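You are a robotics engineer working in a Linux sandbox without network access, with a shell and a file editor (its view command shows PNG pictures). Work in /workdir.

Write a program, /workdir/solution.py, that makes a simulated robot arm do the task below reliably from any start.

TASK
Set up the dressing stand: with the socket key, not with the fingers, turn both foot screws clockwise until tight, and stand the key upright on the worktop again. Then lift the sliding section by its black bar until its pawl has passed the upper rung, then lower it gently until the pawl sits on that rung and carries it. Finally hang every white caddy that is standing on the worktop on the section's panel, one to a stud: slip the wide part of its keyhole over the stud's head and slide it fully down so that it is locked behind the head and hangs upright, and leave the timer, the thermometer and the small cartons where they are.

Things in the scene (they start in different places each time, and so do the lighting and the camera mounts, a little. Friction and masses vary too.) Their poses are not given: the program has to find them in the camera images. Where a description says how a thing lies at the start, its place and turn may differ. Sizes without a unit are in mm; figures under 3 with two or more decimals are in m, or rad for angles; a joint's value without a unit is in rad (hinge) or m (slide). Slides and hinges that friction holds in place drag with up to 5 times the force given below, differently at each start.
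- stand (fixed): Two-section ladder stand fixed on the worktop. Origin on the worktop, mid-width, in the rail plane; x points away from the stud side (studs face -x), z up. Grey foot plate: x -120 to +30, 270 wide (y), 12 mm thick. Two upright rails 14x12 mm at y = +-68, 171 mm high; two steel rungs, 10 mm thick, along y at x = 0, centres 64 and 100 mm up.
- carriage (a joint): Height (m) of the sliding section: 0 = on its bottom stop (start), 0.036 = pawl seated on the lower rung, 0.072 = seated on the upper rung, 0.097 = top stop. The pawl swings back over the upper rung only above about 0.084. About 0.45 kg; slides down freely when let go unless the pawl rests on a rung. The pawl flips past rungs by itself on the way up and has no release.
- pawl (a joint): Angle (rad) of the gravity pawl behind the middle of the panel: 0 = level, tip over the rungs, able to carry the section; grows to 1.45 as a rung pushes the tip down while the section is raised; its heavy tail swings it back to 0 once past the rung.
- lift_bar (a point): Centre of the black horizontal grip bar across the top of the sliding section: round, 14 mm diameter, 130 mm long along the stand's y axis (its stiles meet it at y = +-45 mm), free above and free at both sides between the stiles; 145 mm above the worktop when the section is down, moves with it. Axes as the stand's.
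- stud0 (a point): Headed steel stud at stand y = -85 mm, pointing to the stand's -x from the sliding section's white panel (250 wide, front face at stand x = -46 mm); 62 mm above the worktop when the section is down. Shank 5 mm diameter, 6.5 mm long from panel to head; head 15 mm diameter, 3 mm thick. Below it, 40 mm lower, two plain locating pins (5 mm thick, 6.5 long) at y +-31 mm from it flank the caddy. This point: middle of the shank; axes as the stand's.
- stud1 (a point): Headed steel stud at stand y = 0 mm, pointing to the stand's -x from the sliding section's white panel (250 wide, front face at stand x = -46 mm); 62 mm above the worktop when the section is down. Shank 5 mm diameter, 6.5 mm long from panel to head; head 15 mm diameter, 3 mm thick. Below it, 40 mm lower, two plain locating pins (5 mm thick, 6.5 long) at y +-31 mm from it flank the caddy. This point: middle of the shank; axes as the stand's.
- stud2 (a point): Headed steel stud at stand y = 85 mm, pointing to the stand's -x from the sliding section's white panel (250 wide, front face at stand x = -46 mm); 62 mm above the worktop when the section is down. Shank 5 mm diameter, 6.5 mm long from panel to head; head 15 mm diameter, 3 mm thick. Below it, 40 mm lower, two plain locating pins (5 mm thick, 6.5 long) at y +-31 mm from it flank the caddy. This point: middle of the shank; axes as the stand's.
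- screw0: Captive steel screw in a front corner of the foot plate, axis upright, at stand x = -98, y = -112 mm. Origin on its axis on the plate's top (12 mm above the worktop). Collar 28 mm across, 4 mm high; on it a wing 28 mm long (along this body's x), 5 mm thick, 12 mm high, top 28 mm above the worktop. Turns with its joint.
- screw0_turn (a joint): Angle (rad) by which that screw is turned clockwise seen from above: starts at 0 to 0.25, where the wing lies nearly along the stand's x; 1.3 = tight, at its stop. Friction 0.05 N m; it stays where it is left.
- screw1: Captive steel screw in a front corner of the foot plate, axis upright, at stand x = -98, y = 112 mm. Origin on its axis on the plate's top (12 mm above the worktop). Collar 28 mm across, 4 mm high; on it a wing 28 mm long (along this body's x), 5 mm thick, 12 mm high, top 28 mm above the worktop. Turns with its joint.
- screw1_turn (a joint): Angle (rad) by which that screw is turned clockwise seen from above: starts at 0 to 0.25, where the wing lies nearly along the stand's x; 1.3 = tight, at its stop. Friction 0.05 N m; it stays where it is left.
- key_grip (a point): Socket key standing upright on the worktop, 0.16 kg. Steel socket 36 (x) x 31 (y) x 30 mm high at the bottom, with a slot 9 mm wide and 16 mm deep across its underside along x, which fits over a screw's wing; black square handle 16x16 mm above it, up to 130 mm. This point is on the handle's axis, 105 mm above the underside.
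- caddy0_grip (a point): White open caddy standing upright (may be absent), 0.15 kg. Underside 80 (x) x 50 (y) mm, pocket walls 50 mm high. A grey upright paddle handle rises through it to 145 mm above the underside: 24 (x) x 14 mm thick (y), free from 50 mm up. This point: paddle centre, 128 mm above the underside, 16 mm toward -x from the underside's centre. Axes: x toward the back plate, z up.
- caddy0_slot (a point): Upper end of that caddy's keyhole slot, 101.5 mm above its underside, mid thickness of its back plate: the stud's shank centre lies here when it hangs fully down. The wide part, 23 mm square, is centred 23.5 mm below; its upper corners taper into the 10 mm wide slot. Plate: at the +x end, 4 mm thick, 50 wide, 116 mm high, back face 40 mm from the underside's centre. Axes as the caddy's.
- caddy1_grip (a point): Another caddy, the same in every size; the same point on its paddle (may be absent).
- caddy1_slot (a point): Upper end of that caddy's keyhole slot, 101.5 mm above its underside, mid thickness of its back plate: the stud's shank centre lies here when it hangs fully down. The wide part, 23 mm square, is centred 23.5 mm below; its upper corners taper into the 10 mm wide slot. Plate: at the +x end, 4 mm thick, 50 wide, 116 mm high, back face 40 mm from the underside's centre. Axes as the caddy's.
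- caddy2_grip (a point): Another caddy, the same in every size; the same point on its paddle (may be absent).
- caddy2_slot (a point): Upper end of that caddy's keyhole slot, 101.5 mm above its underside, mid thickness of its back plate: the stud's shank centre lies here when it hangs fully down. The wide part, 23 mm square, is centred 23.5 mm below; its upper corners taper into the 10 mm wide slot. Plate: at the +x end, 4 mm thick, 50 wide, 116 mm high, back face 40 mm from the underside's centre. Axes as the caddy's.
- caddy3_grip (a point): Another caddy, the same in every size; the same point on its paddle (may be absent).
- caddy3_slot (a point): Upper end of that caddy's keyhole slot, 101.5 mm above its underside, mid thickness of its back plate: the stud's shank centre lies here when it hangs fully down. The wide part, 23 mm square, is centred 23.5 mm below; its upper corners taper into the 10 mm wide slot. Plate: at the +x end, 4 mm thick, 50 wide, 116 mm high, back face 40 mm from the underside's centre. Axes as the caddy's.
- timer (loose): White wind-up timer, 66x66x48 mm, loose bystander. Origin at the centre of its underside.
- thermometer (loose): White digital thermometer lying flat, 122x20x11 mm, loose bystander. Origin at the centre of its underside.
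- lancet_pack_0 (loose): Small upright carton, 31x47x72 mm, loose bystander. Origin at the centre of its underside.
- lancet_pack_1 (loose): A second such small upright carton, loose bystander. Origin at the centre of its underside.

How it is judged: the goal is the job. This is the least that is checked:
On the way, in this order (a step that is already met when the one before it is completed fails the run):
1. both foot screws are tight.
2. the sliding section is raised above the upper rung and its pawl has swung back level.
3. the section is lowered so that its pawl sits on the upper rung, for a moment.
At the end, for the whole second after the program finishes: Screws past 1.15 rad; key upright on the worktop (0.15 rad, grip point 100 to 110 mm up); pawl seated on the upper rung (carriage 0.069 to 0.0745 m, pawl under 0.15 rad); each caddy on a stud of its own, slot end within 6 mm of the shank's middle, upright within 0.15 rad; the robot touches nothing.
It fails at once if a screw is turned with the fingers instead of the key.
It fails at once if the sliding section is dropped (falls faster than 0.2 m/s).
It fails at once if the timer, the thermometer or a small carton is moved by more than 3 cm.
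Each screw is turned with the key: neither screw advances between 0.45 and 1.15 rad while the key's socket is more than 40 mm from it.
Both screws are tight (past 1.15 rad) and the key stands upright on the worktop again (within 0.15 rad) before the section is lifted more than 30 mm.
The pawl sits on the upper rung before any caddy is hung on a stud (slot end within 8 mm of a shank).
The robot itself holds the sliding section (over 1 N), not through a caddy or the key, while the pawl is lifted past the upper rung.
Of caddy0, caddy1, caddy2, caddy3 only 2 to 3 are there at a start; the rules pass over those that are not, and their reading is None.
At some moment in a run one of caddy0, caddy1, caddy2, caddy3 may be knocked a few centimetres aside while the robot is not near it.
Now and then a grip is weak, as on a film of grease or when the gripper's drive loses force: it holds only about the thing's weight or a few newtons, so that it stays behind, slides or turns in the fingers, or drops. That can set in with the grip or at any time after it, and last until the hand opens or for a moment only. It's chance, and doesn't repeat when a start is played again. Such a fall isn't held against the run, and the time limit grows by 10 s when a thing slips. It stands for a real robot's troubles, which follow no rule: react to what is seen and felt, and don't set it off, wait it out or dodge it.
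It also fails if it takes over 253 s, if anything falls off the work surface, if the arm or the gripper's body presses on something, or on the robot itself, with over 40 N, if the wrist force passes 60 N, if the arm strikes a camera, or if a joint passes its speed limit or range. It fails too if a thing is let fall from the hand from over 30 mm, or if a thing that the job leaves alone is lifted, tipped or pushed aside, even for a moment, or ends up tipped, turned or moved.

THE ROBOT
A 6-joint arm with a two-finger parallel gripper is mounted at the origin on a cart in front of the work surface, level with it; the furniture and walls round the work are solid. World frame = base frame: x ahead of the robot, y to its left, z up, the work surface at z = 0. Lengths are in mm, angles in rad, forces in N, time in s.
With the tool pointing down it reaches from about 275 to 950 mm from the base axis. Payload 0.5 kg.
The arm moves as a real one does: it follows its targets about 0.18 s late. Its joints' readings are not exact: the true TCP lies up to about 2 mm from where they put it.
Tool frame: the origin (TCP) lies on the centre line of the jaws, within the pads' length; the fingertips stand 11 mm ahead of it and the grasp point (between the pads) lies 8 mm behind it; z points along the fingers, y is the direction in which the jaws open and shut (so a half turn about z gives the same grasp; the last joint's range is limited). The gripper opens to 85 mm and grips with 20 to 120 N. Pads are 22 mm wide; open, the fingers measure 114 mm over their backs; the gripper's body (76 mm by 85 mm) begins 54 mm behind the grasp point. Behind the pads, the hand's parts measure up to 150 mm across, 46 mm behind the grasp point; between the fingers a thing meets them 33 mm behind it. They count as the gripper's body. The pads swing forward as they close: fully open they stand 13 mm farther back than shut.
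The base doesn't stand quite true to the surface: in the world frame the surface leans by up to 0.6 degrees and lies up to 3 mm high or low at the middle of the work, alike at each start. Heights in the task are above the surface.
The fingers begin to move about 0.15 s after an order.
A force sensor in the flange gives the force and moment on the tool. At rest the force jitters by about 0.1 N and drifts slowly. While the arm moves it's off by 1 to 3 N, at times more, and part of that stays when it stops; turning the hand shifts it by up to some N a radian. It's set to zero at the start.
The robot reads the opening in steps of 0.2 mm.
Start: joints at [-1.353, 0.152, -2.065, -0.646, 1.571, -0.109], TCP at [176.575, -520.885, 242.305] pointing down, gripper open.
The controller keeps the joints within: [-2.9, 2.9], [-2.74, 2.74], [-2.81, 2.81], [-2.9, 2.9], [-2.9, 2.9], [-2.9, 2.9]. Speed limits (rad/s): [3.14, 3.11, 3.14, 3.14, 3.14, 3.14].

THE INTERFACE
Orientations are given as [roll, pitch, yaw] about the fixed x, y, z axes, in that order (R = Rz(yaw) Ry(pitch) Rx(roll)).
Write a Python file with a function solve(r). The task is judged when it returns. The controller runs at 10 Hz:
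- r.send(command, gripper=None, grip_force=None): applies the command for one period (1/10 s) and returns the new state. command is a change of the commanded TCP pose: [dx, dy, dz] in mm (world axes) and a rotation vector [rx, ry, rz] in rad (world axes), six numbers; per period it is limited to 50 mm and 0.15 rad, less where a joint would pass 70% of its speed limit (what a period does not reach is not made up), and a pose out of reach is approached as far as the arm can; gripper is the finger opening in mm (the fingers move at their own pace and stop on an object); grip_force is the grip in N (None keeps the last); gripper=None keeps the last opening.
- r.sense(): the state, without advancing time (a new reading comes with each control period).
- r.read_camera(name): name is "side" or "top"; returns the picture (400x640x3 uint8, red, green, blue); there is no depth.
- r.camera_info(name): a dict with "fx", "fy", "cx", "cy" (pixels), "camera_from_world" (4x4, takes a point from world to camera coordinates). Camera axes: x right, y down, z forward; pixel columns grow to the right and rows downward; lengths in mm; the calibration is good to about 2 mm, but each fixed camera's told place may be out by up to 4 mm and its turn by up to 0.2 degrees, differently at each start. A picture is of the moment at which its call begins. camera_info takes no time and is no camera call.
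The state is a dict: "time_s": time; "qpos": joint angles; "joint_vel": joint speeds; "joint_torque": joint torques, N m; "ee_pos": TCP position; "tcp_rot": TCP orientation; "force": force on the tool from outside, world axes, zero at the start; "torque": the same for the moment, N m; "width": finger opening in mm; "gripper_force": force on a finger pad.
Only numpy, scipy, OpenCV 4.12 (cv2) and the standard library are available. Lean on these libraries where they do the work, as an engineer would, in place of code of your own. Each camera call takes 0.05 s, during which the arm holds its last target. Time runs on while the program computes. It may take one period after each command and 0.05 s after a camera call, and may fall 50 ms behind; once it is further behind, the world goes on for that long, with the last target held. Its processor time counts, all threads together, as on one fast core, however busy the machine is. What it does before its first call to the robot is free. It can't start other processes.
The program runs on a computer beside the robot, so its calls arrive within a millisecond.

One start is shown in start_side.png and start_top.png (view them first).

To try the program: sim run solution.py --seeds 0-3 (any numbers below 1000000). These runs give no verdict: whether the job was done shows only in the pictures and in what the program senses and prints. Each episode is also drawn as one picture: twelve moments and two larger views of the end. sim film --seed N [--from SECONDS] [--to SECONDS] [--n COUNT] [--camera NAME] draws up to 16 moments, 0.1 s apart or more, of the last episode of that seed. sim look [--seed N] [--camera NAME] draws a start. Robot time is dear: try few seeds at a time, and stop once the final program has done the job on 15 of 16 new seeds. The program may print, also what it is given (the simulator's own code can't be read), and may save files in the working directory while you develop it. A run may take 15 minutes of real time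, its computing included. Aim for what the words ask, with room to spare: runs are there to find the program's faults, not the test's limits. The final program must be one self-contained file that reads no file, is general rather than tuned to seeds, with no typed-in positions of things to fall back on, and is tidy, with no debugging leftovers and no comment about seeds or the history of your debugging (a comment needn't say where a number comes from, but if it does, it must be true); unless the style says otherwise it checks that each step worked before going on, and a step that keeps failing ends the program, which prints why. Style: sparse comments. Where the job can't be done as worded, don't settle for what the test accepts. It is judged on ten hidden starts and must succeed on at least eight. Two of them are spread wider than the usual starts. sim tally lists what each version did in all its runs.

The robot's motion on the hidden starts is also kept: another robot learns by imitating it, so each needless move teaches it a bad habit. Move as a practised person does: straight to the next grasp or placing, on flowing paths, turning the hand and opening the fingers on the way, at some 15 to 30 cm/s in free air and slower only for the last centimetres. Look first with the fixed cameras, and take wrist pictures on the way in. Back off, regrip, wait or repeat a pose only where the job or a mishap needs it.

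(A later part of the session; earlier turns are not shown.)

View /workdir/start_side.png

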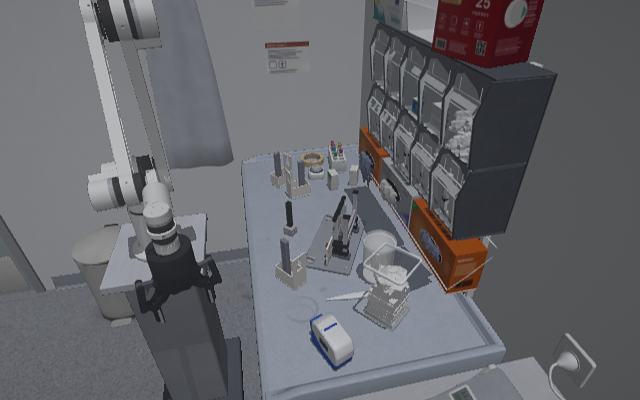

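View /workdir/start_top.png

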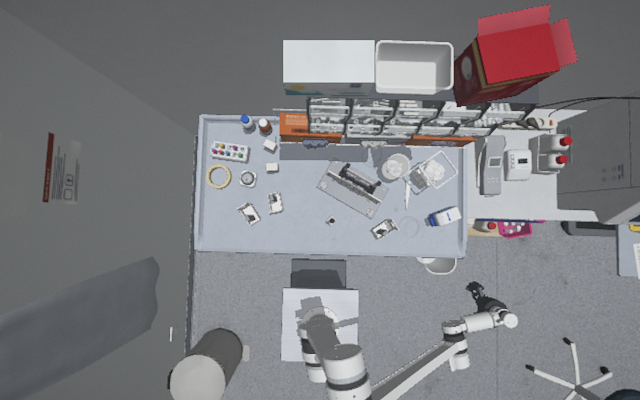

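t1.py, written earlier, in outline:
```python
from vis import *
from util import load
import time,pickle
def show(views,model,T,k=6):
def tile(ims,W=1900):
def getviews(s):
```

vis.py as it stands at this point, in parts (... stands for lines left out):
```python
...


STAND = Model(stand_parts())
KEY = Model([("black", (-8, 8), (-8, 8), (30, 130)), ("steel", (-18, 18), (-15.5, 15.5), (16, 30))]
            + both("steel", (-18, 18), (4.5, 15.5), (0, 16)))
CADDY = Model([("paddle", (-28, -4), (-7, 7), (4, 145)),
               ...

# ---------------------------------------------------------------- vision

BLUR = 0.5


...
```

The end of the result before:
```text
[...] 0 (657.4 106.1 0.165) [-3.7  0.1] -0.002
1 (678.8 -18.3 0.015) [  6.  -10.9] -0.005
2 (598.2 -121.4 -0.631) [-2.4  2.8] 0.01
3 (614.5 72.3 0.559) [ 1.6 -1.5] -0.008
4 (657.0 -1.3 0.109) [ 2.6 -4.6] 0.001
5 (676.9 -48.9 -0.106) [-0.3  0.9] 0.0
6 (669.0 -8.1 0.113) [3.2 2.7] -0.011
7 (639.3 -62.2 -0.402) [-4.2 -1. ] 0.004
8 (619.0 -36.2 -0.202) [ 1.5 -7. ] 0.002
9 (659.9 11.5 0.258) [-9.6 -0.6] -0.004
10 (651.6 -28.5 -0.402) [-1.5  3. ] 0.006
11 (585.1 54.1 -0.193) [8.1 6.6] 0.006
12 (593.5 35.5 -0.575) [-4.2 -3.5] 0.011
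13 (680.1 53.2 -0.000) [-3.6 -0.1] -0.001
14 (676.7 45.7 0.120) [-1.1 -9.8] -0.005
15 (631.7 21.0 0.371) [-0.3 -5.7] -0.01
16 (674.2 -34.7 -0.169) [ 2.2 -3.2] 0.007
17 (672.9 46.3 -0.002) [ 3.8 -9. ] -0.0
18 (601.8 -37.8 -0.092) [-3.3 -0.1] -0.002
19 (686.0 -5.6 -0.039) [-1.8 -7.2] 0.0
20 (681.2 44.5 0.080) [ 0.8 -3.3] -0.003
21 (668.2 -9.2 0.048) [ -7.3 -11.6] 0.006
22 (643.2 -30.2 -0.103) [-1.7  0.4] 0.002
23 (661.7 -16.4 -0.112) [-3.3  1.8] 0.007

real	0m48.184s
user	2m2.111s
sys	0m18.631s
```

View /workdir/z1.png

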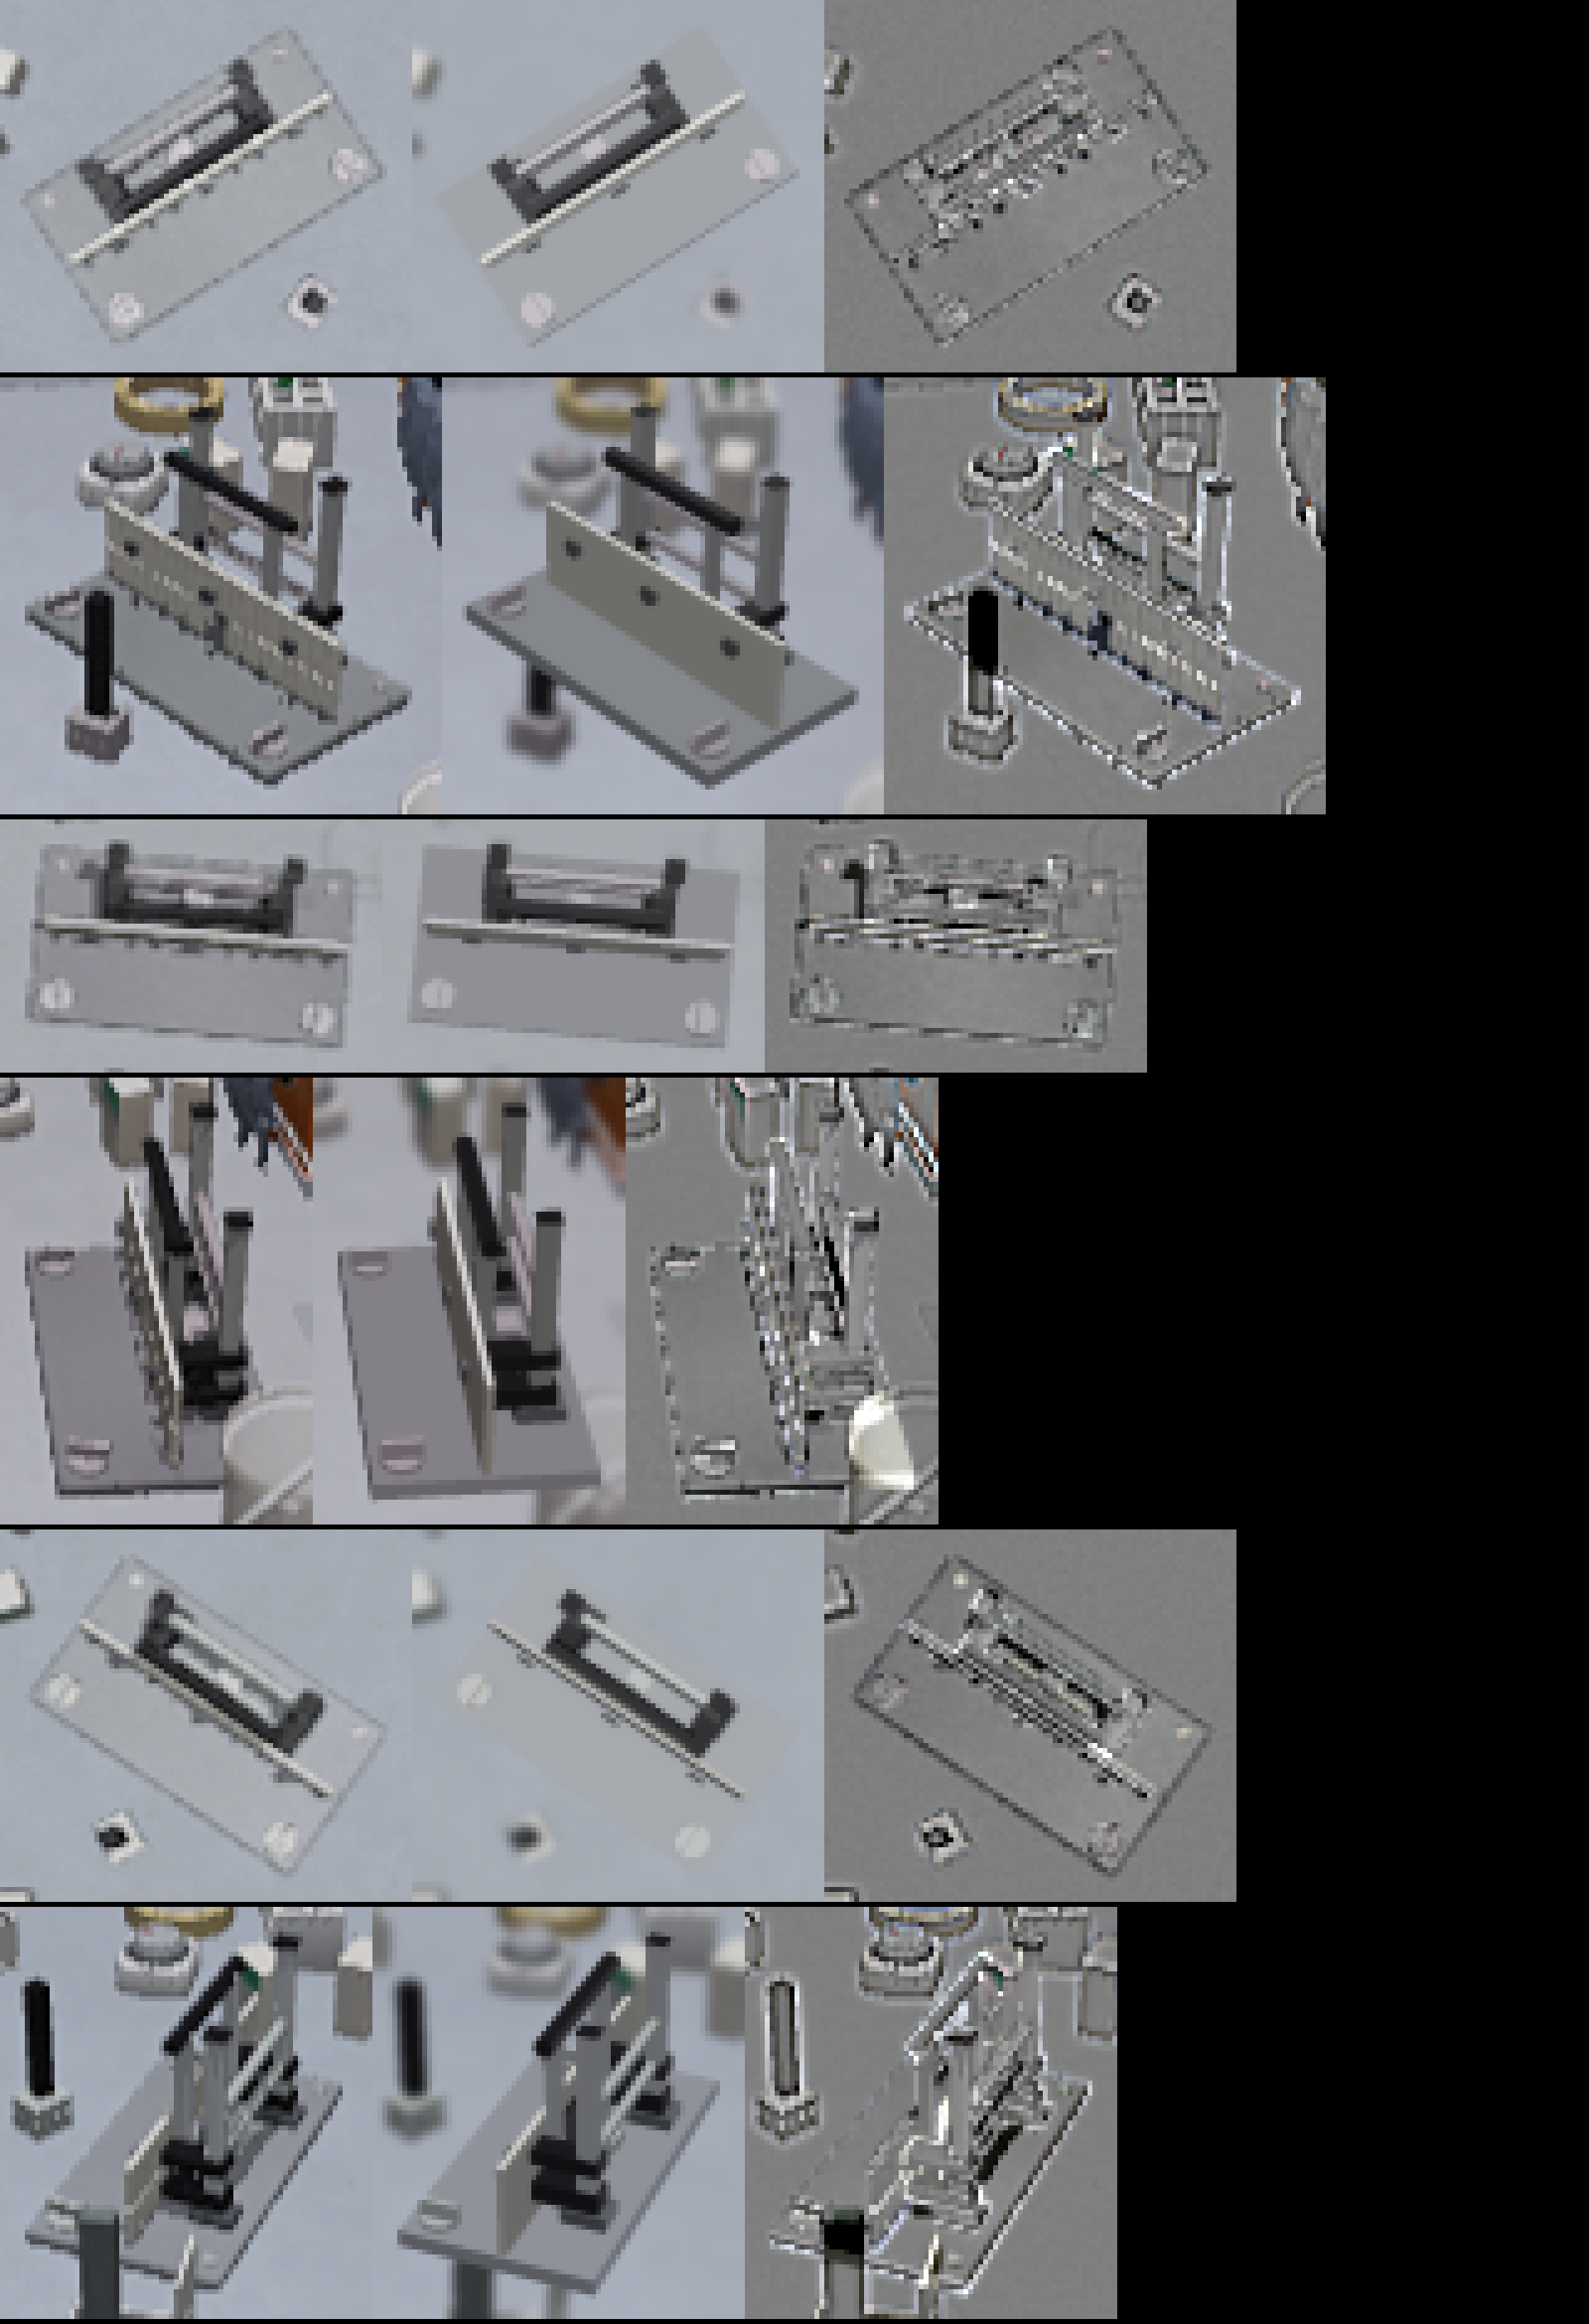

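```bash
cd /workdir; python3 - <<'E'
s=open('vis.py').read()
a=s.index('G = dict(');b=s.index('KEY = Model')
s=s[:a]+'''BAR_X = -35.5
STAND = Model([("plate", (-120, 30), (-135, 135), (0, 12)),
               ("white", (-46, -40.5), (-125, 125), (12, 80)),
               ("black", around(BAR_X, 7), (-65, 65), (138, 152), 1),
               ("steel", (-5, 5), (-58, 58), (59, 69), 1),
               ("steel", (-5, 5), (-62, 62), (95, 105), 1),
               ("steel", (-20, -3), (-10, 10), (29, 37)),
               ("stud", (-7, 7), (-55, 55), (12, 20)),
               ("black", (-40.5, -37), (-41, 41), (12, 61))]
              + both("rail", (-7, 7), (62, 74), (66, 166))
              + both("rail", (-7, 7), (62, 74), (38, 55))
              + both("stud", (-17, 17), (55, 81), (12, 22))
              + both("black", (-8, 8), (61, 75), (166, 171))
              + both("black", (-40.5, 10), (58, 78), (23, 38))
              + both("black", (-40.5, 10), (58, 78), (55, 66))
              + both("rail", (-40.5, -29.5), (41, 49), (12, 138))
              + both("steel", around(-98, 14), around(112, 14), (12, 16), 2)
              + both("steel", around(-98, 14), around(112, 2.5), (16, 28))
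              + [("stud", (-55.5, -52.5), around(y, 7.5), around(62, 7.5), 0) for y in (-85, 0, 85)])
'''+s[b:]
s=s.replace('BLUR = 0.5','BLUR = 0.45')
open('vis.py','w').write(s)
E
cat > t2.py <<'E'
from t1 import *
res={};ims=[];ims2=[]
for s in range(24):
    V=getviews(s);t=time.process_time()
    rests=[pose(yaw=a) for a in np.arange(-1.1,1.11,0.1)]
    g,sc=search(V[:1],STAND,rests,(450,760,-250,250),tile=70)
    p=peaks(g,sc,rests,2,60)
    Tt,e=refine(V[:1],STAND,p[0][1],flat_moves(0.012),10)
    g,sc=search(V[1:],STAND,[pose(yaw=heading(Tt))],(Tt[0,3]-20,Tt[0,3]+20,Tt[1,3]-24,Tt[1,3]+24),step=2.)
    q=peaks(g,sc,[pose(yaw=heading(Tt))],1,60)
    Ts,e2=refine(V[1:],STAND,q[0][1],flat_moves(0.012),10)
    mid=(at(Tt,-40,0,50)+at(Ts,-40,0,50))/2
    V[0].camera.aim(at(Tt,-40,0,50),mid);V[1].camera.aim(at(Ts,-40,0,50),mid)
    St,_=refine(V,STAND,Tt+pose(*(mid-at(Tt,-40,0,50)))-np.eye(4),flat_moves(0.012))
    t1=time.process_time()
    rests=[pose(yaw=a) for a in np.arange(4)*np.pi/8]
    g,sc=search(V,KEY,rests,(260,700,-480,480),step=3.,tile=50)
    pk=peaks(g,sc,rests,2,40)
    K=[refine(V,KEY,pk[0][1]@pose(yaw=a),flat_moves(0.08),8) for a in (0,np.pi/2)]
    K.sort(key=lambda k:k[1])
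    Kt,Ks=[refine([v],KEY,K[0][0],flat_moves(0.08))[0] for v in V]
    t2=time.process_time()
    rests=[pose(yaw=a)@pose(16) for a in np.arange(24)*np.pi/12]
    g,sc=search(V,CADDY,rests,(240,700,-520,520))
    pc=peaks(g,sc,rests,5,60);t3=time.process_time()
    print(s,f(St),'%.2f'%p[0][0],(Ts-Tt)[:2,3].round(1),'%.3f'%(heading(Ts)-heading(Tt)),'key %.2f %.2f'%(pk[0][0],pk[1][0]),f(K[0][0]),'%.2f %.2f'%(K[0][1],K[1][1]),(Ks-Kt)[:2,3].round(1),'%.2f'%wrap(heading(Ks)-heading(Kt)),'t %.1f %.1f %.1f'%(t1-t,t2-t1,t3-t2))
    ims+=show(V,KEY,K[0][0],5);C=[]
    for sc,T in pc:
        if sc<0.3: print('     %.2f'%sc,f(T));continue
        T,e=refine(V,CADDY,T,flat_moves(0.04),8)
        Ct,Cs=[refine([v],CADDY,T,flat_moves(0.04))[0] for v in V]
        print('     %.2f'%sc,f(T),'%.2f'%e,(Cs-Ct)[:2,3].round(1),'%.2f'%wrap(heading(Cs)-heading(Ct)))
        if s in (0,2,11,20,23): ims2+=show(V,CADDY,T,4)
        C.append((sc,T))
    res[s]=(V,St,K[0][0],C)
pickle.dump(res,open('all.pkl','wb'))
cv2.imwrite('z1.png',tile(ims));cv2.imwrite('z2.png',tile(ims2))
E
export OPENBLAS_NUM_THREADS=1; time python3 t2.py
```

View /workdir/z1.png

View /workdir/z2.png

```text
0 (655.7 106.1 0.162) 0.68 [-4.1  0. ] -0.003 key 0.80 0.60 (467.6 95.0 0.109) 0.56 0.66 [-1.2  1.7] -0.06 t 0.4 0.3 1.1
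     0.68 (465.9 102.7 1.615) 0.64 [-5.3 -1.4] 0.19
     0.60 (479.9 -338.5 -1.419) 0.43 [-1.5 -5.8] -0.01
     0.57 (436.9 265.9 2.942) 0.47 [-1.7 -0.6] 0.04
     0.57 (403.7 400.8 -1.421) 0.43 [-0.4  3.1] -0.03
     0.39 (458.4 -2.4 -1.559) 0.36 [2.2 3.4] 0.02
1 (681.7 -23.8 0.012) 0.58 [  6.1 -10.9] -0.002 key 0.82 0.66 (497.0 -37.5 1.541) 0.53 0.54 [-0.1 -0.4] -0.11 t 0.4 0.2 1.1
     0.74 (345.0 245.7 2.075) 0.36 [-1.1  4.8] -0.01
     0.67 (461.4 -316.3 -0.488) 0.47 [-0.2 -4.5] 0.02
     0.62 (497.6 -26.5 1.508) 0.48 [ 2.7 -8.5] -0.30
     0.31 (356.5 152.2 -1.274) 0.24 [-12.9   0. ] -0.33
     0.29 (296.0 -240.0 -1.571)
2 (597.0 -120.0 -0.624) 0.64 [-2.2  3.1] 0.010 key 0.72 0.57 (525.2 80.7 2.804) 0.64 0.74 [-0.3 -1.3] 0.23 t 0.4 0.3 1.2
     0.54 (428.5 435.3 -2.556) 0.53 [0.6 8. ] 0.00
     0.51 (524.2 89.4 1.556) 0.79 [-1.5  0.6] 0.06
     0.50 (513.9 308.0 2.776) 0.54 [-1.4  5.7] -0.01
     0.41 (511.1 -4.6 -1.819) 0.66 [-0.7 -7.3] 0.12
     0.36 (390.0 -248.1 1.585) 0.49 [-0.9 -3. ] -0.01
3 (615.3 71.7 0.557) 0.49 [ 1.7 -1.8] -0.009 key 0.83 0.60 (477.6 -41.2 2.779) 0.54 0.62 [-0.2 -0.4] 0.26 t 0.4 0.2 1.2
     0.70 (436.1 -317.4 -2.383) 0.38 [-0.9 -1.6] 0.02
     0.66 (357.6 -434.1 -1.234) 0.41 [-0.6 -1.1] -0.02
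     0.63 (481.4 -28.0 1.290) 0.70 [-2.7 -5.2] 0.11
     0.37 (281.6 244.7 1.630) 0.25 [-0.9  2.3] 0.01
     0.33 (287.5 -217.3 1.585) 0.59 [6.8 1. ] 0.07
4 (658.3 -3.6 0.111) 0.61 [ 2.2 -4.7] 0.002 key 0.82 0.55 (492.5 -51.3 0.128) 0.52 0.56 [-0.1 -0.7] -0.12 t 0.4 0.3 1.2
     0.65 (491.8 -35.0 1.629) 0.57 [ 0.  -2.6] 0.01
     0.63 (460.6 336.7 -0.957) 0.42 [-2.5  5.4] 0.03
     0.58 (366.0 -244.7 -1.821) 0.35 [-0.3 -3.9] 0.03
     0.55 (412.4 434.3 -2.937) 0.49 [-3.3  7.6] -0.06
     0.35 (284.3 219.8 -1.623) 0.39 [6. 2.] -0.17
5 (676.9 -48.5 -0.108) 0.64 [-0.5  0.9] 0.001 key 0.79 0.59 (505.4 29.7 -0.079) 0.52 0.65 [-0.   1.5] -0.11 t 0.4 0.2 1.2
     0.66 (435.5 317.1 2.058) 0.50 [-2.9  7.4] -0.03
     0.60 (506.4 48.7 1.507) 0.50 [-3.3 -6.4] 0.08
     0.60 (349.3 -377.7 1.382) 0.45 [-1.5 -4. ] 0.00
     0.34 (283.8 243.2 1.590) 0.44 [-0.3  5.1] 0.10
     0.33 (668.3 36.4 1.232) 1.13 [ 2.1 -3.4] -0.14
6 (670.6 -6.8 0.105) 0.62 [3.1 2.8] -0.012 key 0.80 0.59 (495.1 -25.4 2.851) 0.59 0.60 [ 0.4 -0.2] 0.10 t 0.4 0.3 1.2
     0.70 (491.0 -308.1 -3.125) 0.34 [-1.8 -0.5] -0.00
     0.61 (495.2 -14.7 1.527) 0.62 [ 2.  -2.5] -0.08
     0.50 (505.6 193.3 -2.417) 0.33 [1.2 0.5] 0.04
     0.32 (291.5 -240.3 1.573) 0.66 [4.7 1.9] 0.04
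     0.32 (290.5 202.8 -1.694) 0.32 [ 7.9 -2.1] -0.14
7 (637.2 -62.8 -0.401) 0.59 [-4.2 -1.1] 0.003 key 0.82 0.52 (428.3 -65.7 0.095) 0.60 0.65 [-0.5  0.7] -0.29 t 0.4 0.2 1.2
     0.67 (432.4 -54.4 1.303) 0.67 [-5.5 -8.6] 0.14
     0.58 (481.0 -262.1 -2.126) 0.41 [-2.1 -3.3] 0.03
     0.58 (494.5 142.2 -1.769) 0.33 [-1.3 -0.4] -0.05
     0.35 (275.7 121.6 1.673) 0.35 [-6.9 11.5] -0.03
     0.33 (283.3 196.6 1.612) 0.42 [-2.7 -0.1] 0.06
8 (619.8 -39.7 -0.202) 0.59 [ 1.8 -7.4] -0.001 key 0.83 0.62 (425.5 -8.8 0.052) 0.41 0.44 [-0.2 -1. ] -0.03 t 0.4 0.2 0.9
     0.66 (348.9 305.1 -3.008) 0.38 [-1.2  2.3] -0.03
     0.65 (484.3 242.4 0.309) 0.38 [-0.1  1. ] -0.02
     0.62 (425.5 3.0 1.577) 0.35 [-0.2 -2. ] -0.08
     0.45 (394.8 -362.1 1.104) 0.35 [-0.3 -2.4] 0.01
     0.34 (416.7 -85.7 -1.819) 0.29 [-0.8 -2.8] 0.12
9 (654.9 11.1 0.256) 0.55 [-9.  -0.8] -0.002 key 0.77 0.57 (450.6 11.4 0.053) 0.58 0.62 [0.9 0.9] 0.04 t 0.3 0.2 0.8
     0.62 (454.1 -270.8 -1.941) 0.42 [-0.1 -4.2] 0.01
     0.57 (493.0 376.9 2.897) 0.53 [-1.7  2.6] 0.10
     0.54 (448.8 20.0 1.634) 0.50 [-0.1 -4.3] 0.08
     0.44 (455.0 283.1 1.527) 0.53 [-0.9  4.8] 0.01
     0.35 (288.3 161.8 1.548) 0.49 [0.7 6.7] 0.10
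10 (650.8 -27.3 -0.400) 0.62 [-1.3  2.9] 0.006 key 0.80 0.65 (494.2 59.5 0.189) 0.31 0.34 [-1.1  1.6] -0.15 t 0.3 0.2 0.8
     0.74 (449.4 306.3 0.506) 0.30 [-0.1  3.9] 0.00
     0.68 (499.6 75.4 1.259) 0.33 [-4.7 -8.4] 0.06
     0.63 (402.5 -172.5 0.874) 0.26 [-0.3 -1.8] 0.02
     0.36 (429.1 202.0 -1.447) 0.17 [1.9 4.8] 0.02
     0.35 (479.7 -25.5 -1.884) 0.21 [-4.5  0.4] -0.12
11 (590.1 57.4 -0.194) 0.69 [6.6 7.6] 0.005 key 0.83 0.59 (410.2 -129.0 1.585) 0.39 0.40 [-0.5 -2.4] -0.01 t 0.3 0.1 0.8
     0.67 (363.7 334.5 -0.804) 0.36 [-1.   2.9] 0.00
     0.63 (411.7 -120.5 1.426) 0.60 [ 1.5 -0.4] -0.06
     0.46 (452.6 -339.5 -0.211) 0.34 [ 2.  -4.4] 0.01
     0.41 (513.6 -166.6 1.571) 0.38 [ 0.  -2.6] -0.02
     0.32 (557.4 12.4 1.541) 1.18 [3.4 3.9] 0.21
12 (591.7 33.4 -0.569) 0.57 [-5. -3.] 0.010 key 0.84 0.64 (446.4 130.6 0.148) 0.56 0.60 [-0.7  1.4] -0.22 t 0.4 0.2 0.8
     0.64 (467.1 -180.3 -0.333) 0.42 [ 0.7 -2.4] 0.02
     0.60 (450.5 144.2 1.328) 0.53 [ 1.7 -5.2] -0.22
     0.59 (407.5 385.4 -2.675) 0.47 [-0.8  2.8] -0.01
     0.59 (374.6 241.6 1.551) 0.40 [-1.6  4.1] -0.02
     0.34 (446.0 92.0 1.360) 0.48 [-3.4 -0.1] 0.01
13 (678.3 53.1 -0.001) 0.68 [-3.6  0.3] -0.001 key 0.84 0.61 (496.2 -37.7 2.845) 0.54 0.59 [-0.9 -0.7] 0.26 t 0.3 0.2 0.9
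     0.69 (385.3 262.1 -1.406) 0.47 [-2.6  4. ] 0.01
     0.65 (378.0 -318.5 0.077) 0.36 [-2.4 -2.2] -0.03
     0.61 (495.2 -23.5 1.605) 0.63 [-3.7 -3.8] 0.10
     0.57 (487.0 136.7 -1.101) 0.51 [-0.1  1.8] -0.02
     0.34 (488.6 -114.1 -1.542) 0.34 [ 0.2 -0.9] 0.05
14 (676.0 40.5 0.117) 0.64 [-0.9 -9.8] -0.005 key 0.81 0.50 (454.0 -55.7 0.054) 0.69 0.70 [-0.9  0. ] 0.15 t 0.4 0.2 0.7
     0.59 (457.5 -42.5 1.334) 0.67 [-1.7 -8.4] -0.03
     0.50 (430.0 -248.6 -1.618) 0.49 [-0.2 -4.1] -0.02
     0.44 (495.0 -172.1 -0.635) 0.53 [-1.8 -3.8] 0.01
     0.31 (289.4 -198.6 1.562) 0.63 [7.  4.6] 0.05
     0.30 (448.8 -131.4 -1.528) 0.86 [0.9 7.4] 0.26
15 (631.5 17.9 0.366) 0.50 [-0.4 -5.6] -0.011 key 0.76 0.58 (458.3 -78.4 0.110) 0.68 0.70 [-0.1  4.6] 0.01 t 0.4 0.2 0.8
     0.68 (481.1 272.2 -1.281) 0.34 [0.7 2.5] 0.00
     0.59 (456.3 -69.9 1.650) 0.79 [-0.4 -0.1] -0.08
     0.53 (443.6 -218.5 -0.316) 0.34 [-0.2 -1.2] 0.01
     0.30 (463.7 195.2 -1.830) 0.54 [-5.  -1.6] 0.08
     0.30 (296.0 264.0 1.571)
16 (675.4 -36.3 -0.164) 0.61 [ 2.4 -3.1] 0.008 key 0.75 0.57 (493.2 48.9 1.465) 0.58 0.61 [0.4 1.3] 0.01 t 0.3 0.2 0.9
     0.59 (476.0 -271.4 -0.410) 0.38 [ 0.1 -0.6] -0.00
     0.58 (450.4 -123.7 0.592) 0.48 [-0.1 -0.7] -0.01
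     0.55 (496.2 57.4 1.367) 0.71 [ 1.3 -2.7] 0.04
     0.45 (527.7 215.2 1.220) 0.64 [-0.5  3.1] -0.01
     0.37 (287.4 251.8 1.517) 0.48 [0.7 9.4] 0.08
17 (677.2 42.0 -0.004) 0.62 [-0.8 -8.9] 0.005 key 0.78 0.62 (452.9 59.7 1.603) 0.57 0.60 [1.7 1.1] 0.04 t 0.3 0.2 1.0
     0.60 (427.7 -266.8 -1.069) 0.43 [ 1.7 -4.3] -0.04
     0.59 (456.4 69.1 1.324) 0.53 [ 1.  -3.7] 0.08
     0.53 (427.8 222.3 2.916) 0.51 [-0.6  1. ] 0.03
     0.37 (446.6 -27.5 -1.552) 0.35 [0.9 1.9] 0.05
     0.35 (287.6 -286.7 -1.616) 0.47 [7.7 5.9] -0.10
18 (600.2 -37.9 -0.095) 0.68 [-3.4  0.1] -0.000 key 0.80 0.56 (420.4 -155.6 1.303) 0.72 0.73 [-1.  -0.1] 0.09 t 0.2 0.2 0.9
     0.65 (423.5 -147.5 1.322) 0.56 [-1.1  0.8] 0.05
     0.56 (526.7 207.0 0.159) 0.51 [0.3 4.2] -0.02
     0.56 (444.7 -339.5 -0.353) 0.47 [-0.4 -4.2] 0.01
     0.36 (282.7 205.0 1.621) 0.35 [-0.7  4.2] 0.09
     0.34 (583.3 44.5 1.497) 1.27 [-0.3  0.3] 0.01
19 (685.0 -9.2 -0.037) 0.62 [-1.5 -7. ] -0.003 key 0.82 0.61 (517.1 8.3 -0.004) 0.50 0.56 [-1.8  0.6] -0.03 t 0.3 0.2 0.8
     0.72 (483.6 271.4 0.147) 0.39 [-1.8  2. ] -0.03
     0.66 (522.7 24.5 1.275) 0.50 [-4.8 -9.6] 0.10
     0.61 (438.2 -232.3 0.869) 0.41 [-1.8 -3.9] 0.02
     0.33 (292.4 -278.8 -1.591) 0.59 [6.  8.4] -0.05
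     0.33 (285.3 205.2 1.602) 0.23 [-1.1  1.1] 0.05
20 (681.6 42.8 0.078) 0.61 [ 0.8 -2.9] -0.002 key 0.76 0.49 (435.4 73.8 0.129) 0.57 0.59 [0.2 1. ] -0.07 t 0.3 0.2 0.7
     0.57 (428.8 87.7 1.704) 0.60 [ 0.8 -9.7] -0.06
     0.48 (473.5 -277.8 2.941) 0.59 [ 0.7 -0.2] -0.01
     0.43 (464.7 379.1 0.891) 0.91 [0.6 3.9] 0.11
     0.37 (381.6 321.3 1.250) 0.93 [-0.2 -3.9] 0.07
     0.36 (304.7 231.2 1.598) 1.00 [ 8.8 -4.1] -0.01
21 (664.7 -15.5 0.051) 0.45 [ -7.7 -11.9] 0.004 key 0.80 0.53 (445.5 -122.6 1.665) 0.77 0.80 [-0.2  2.2] 0.06 t 0.3 0.2 0.7
     0.58 (444.1 -112.9 1.571) 0.95 [-2.2  0.1] 0.05
     0.57 (527.1 329.0 -2.768) 0.44 [0.6 2.2] -0.01
     0.52 (373.1 -272.5 0.640) 0.44 [-1.3 -0.9] -0.02
     0.42 (472.8 -220.7 0.418) 0.52 [-2.5 -1. ] -0.04
     0.32 (285.8 262.2 1.609) 0.32 [ 0.2 11.3] 0.05
22 (642.3 -30.0 -0.103) 0.70 [-1.5  0.5] 0.001 key 0.78 0.58 (416.5 -106.1 1.382) 0.41 0.44 [-1.2 -1.3] 0.08 t 0.4 0.2 0.8
     0.71 (392.0 277.8 -2.076) 0.37 [-0.9  3.4] 0.01
     0.62 (418.8 -99.3 1.385) 0.43 [-0.5 -0.3] 0.12
     0.58 (359.1 -419.8 1.478) 0.44 [-0.7 -3.8] -0.01
     0.35 (287.2 -198.6 1.566) 0.65 [4.5 5.6] 0.04
     0.34 (284.2 116.3 1.615) 0.49 [-1.4  4.4] 0.10
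23 (660.2 -15.5 -0.109) 0.69 [-3.5  1.6] 0.003 key 0.80 0.57 (494.8 53.1 -0.018) 0.51 0.60 [-1.   0.7] -0.03 t 0.3 0.2 0.7
     0.61 (500.1 65.7 1.273) 0.78 [-1.6 -2.8] 0.05
     0.57 (403.8 419.1 1.309) 0.72 [-1.1 -4. ] -0.01
     0.40 (348.6 -289.5 1.806) 0.46 [ 1.9 -0.2] -0.02
     0.34 (646.8 66.9 1.501) 1.12 [-0.  -6.5] 0.04
     0.32 (626.7 -90.2 -1.877) 1.01 [1.4 1.1] -0.12

real	0m44.167s
user	0m43.727s
sys	0m0.379s
```

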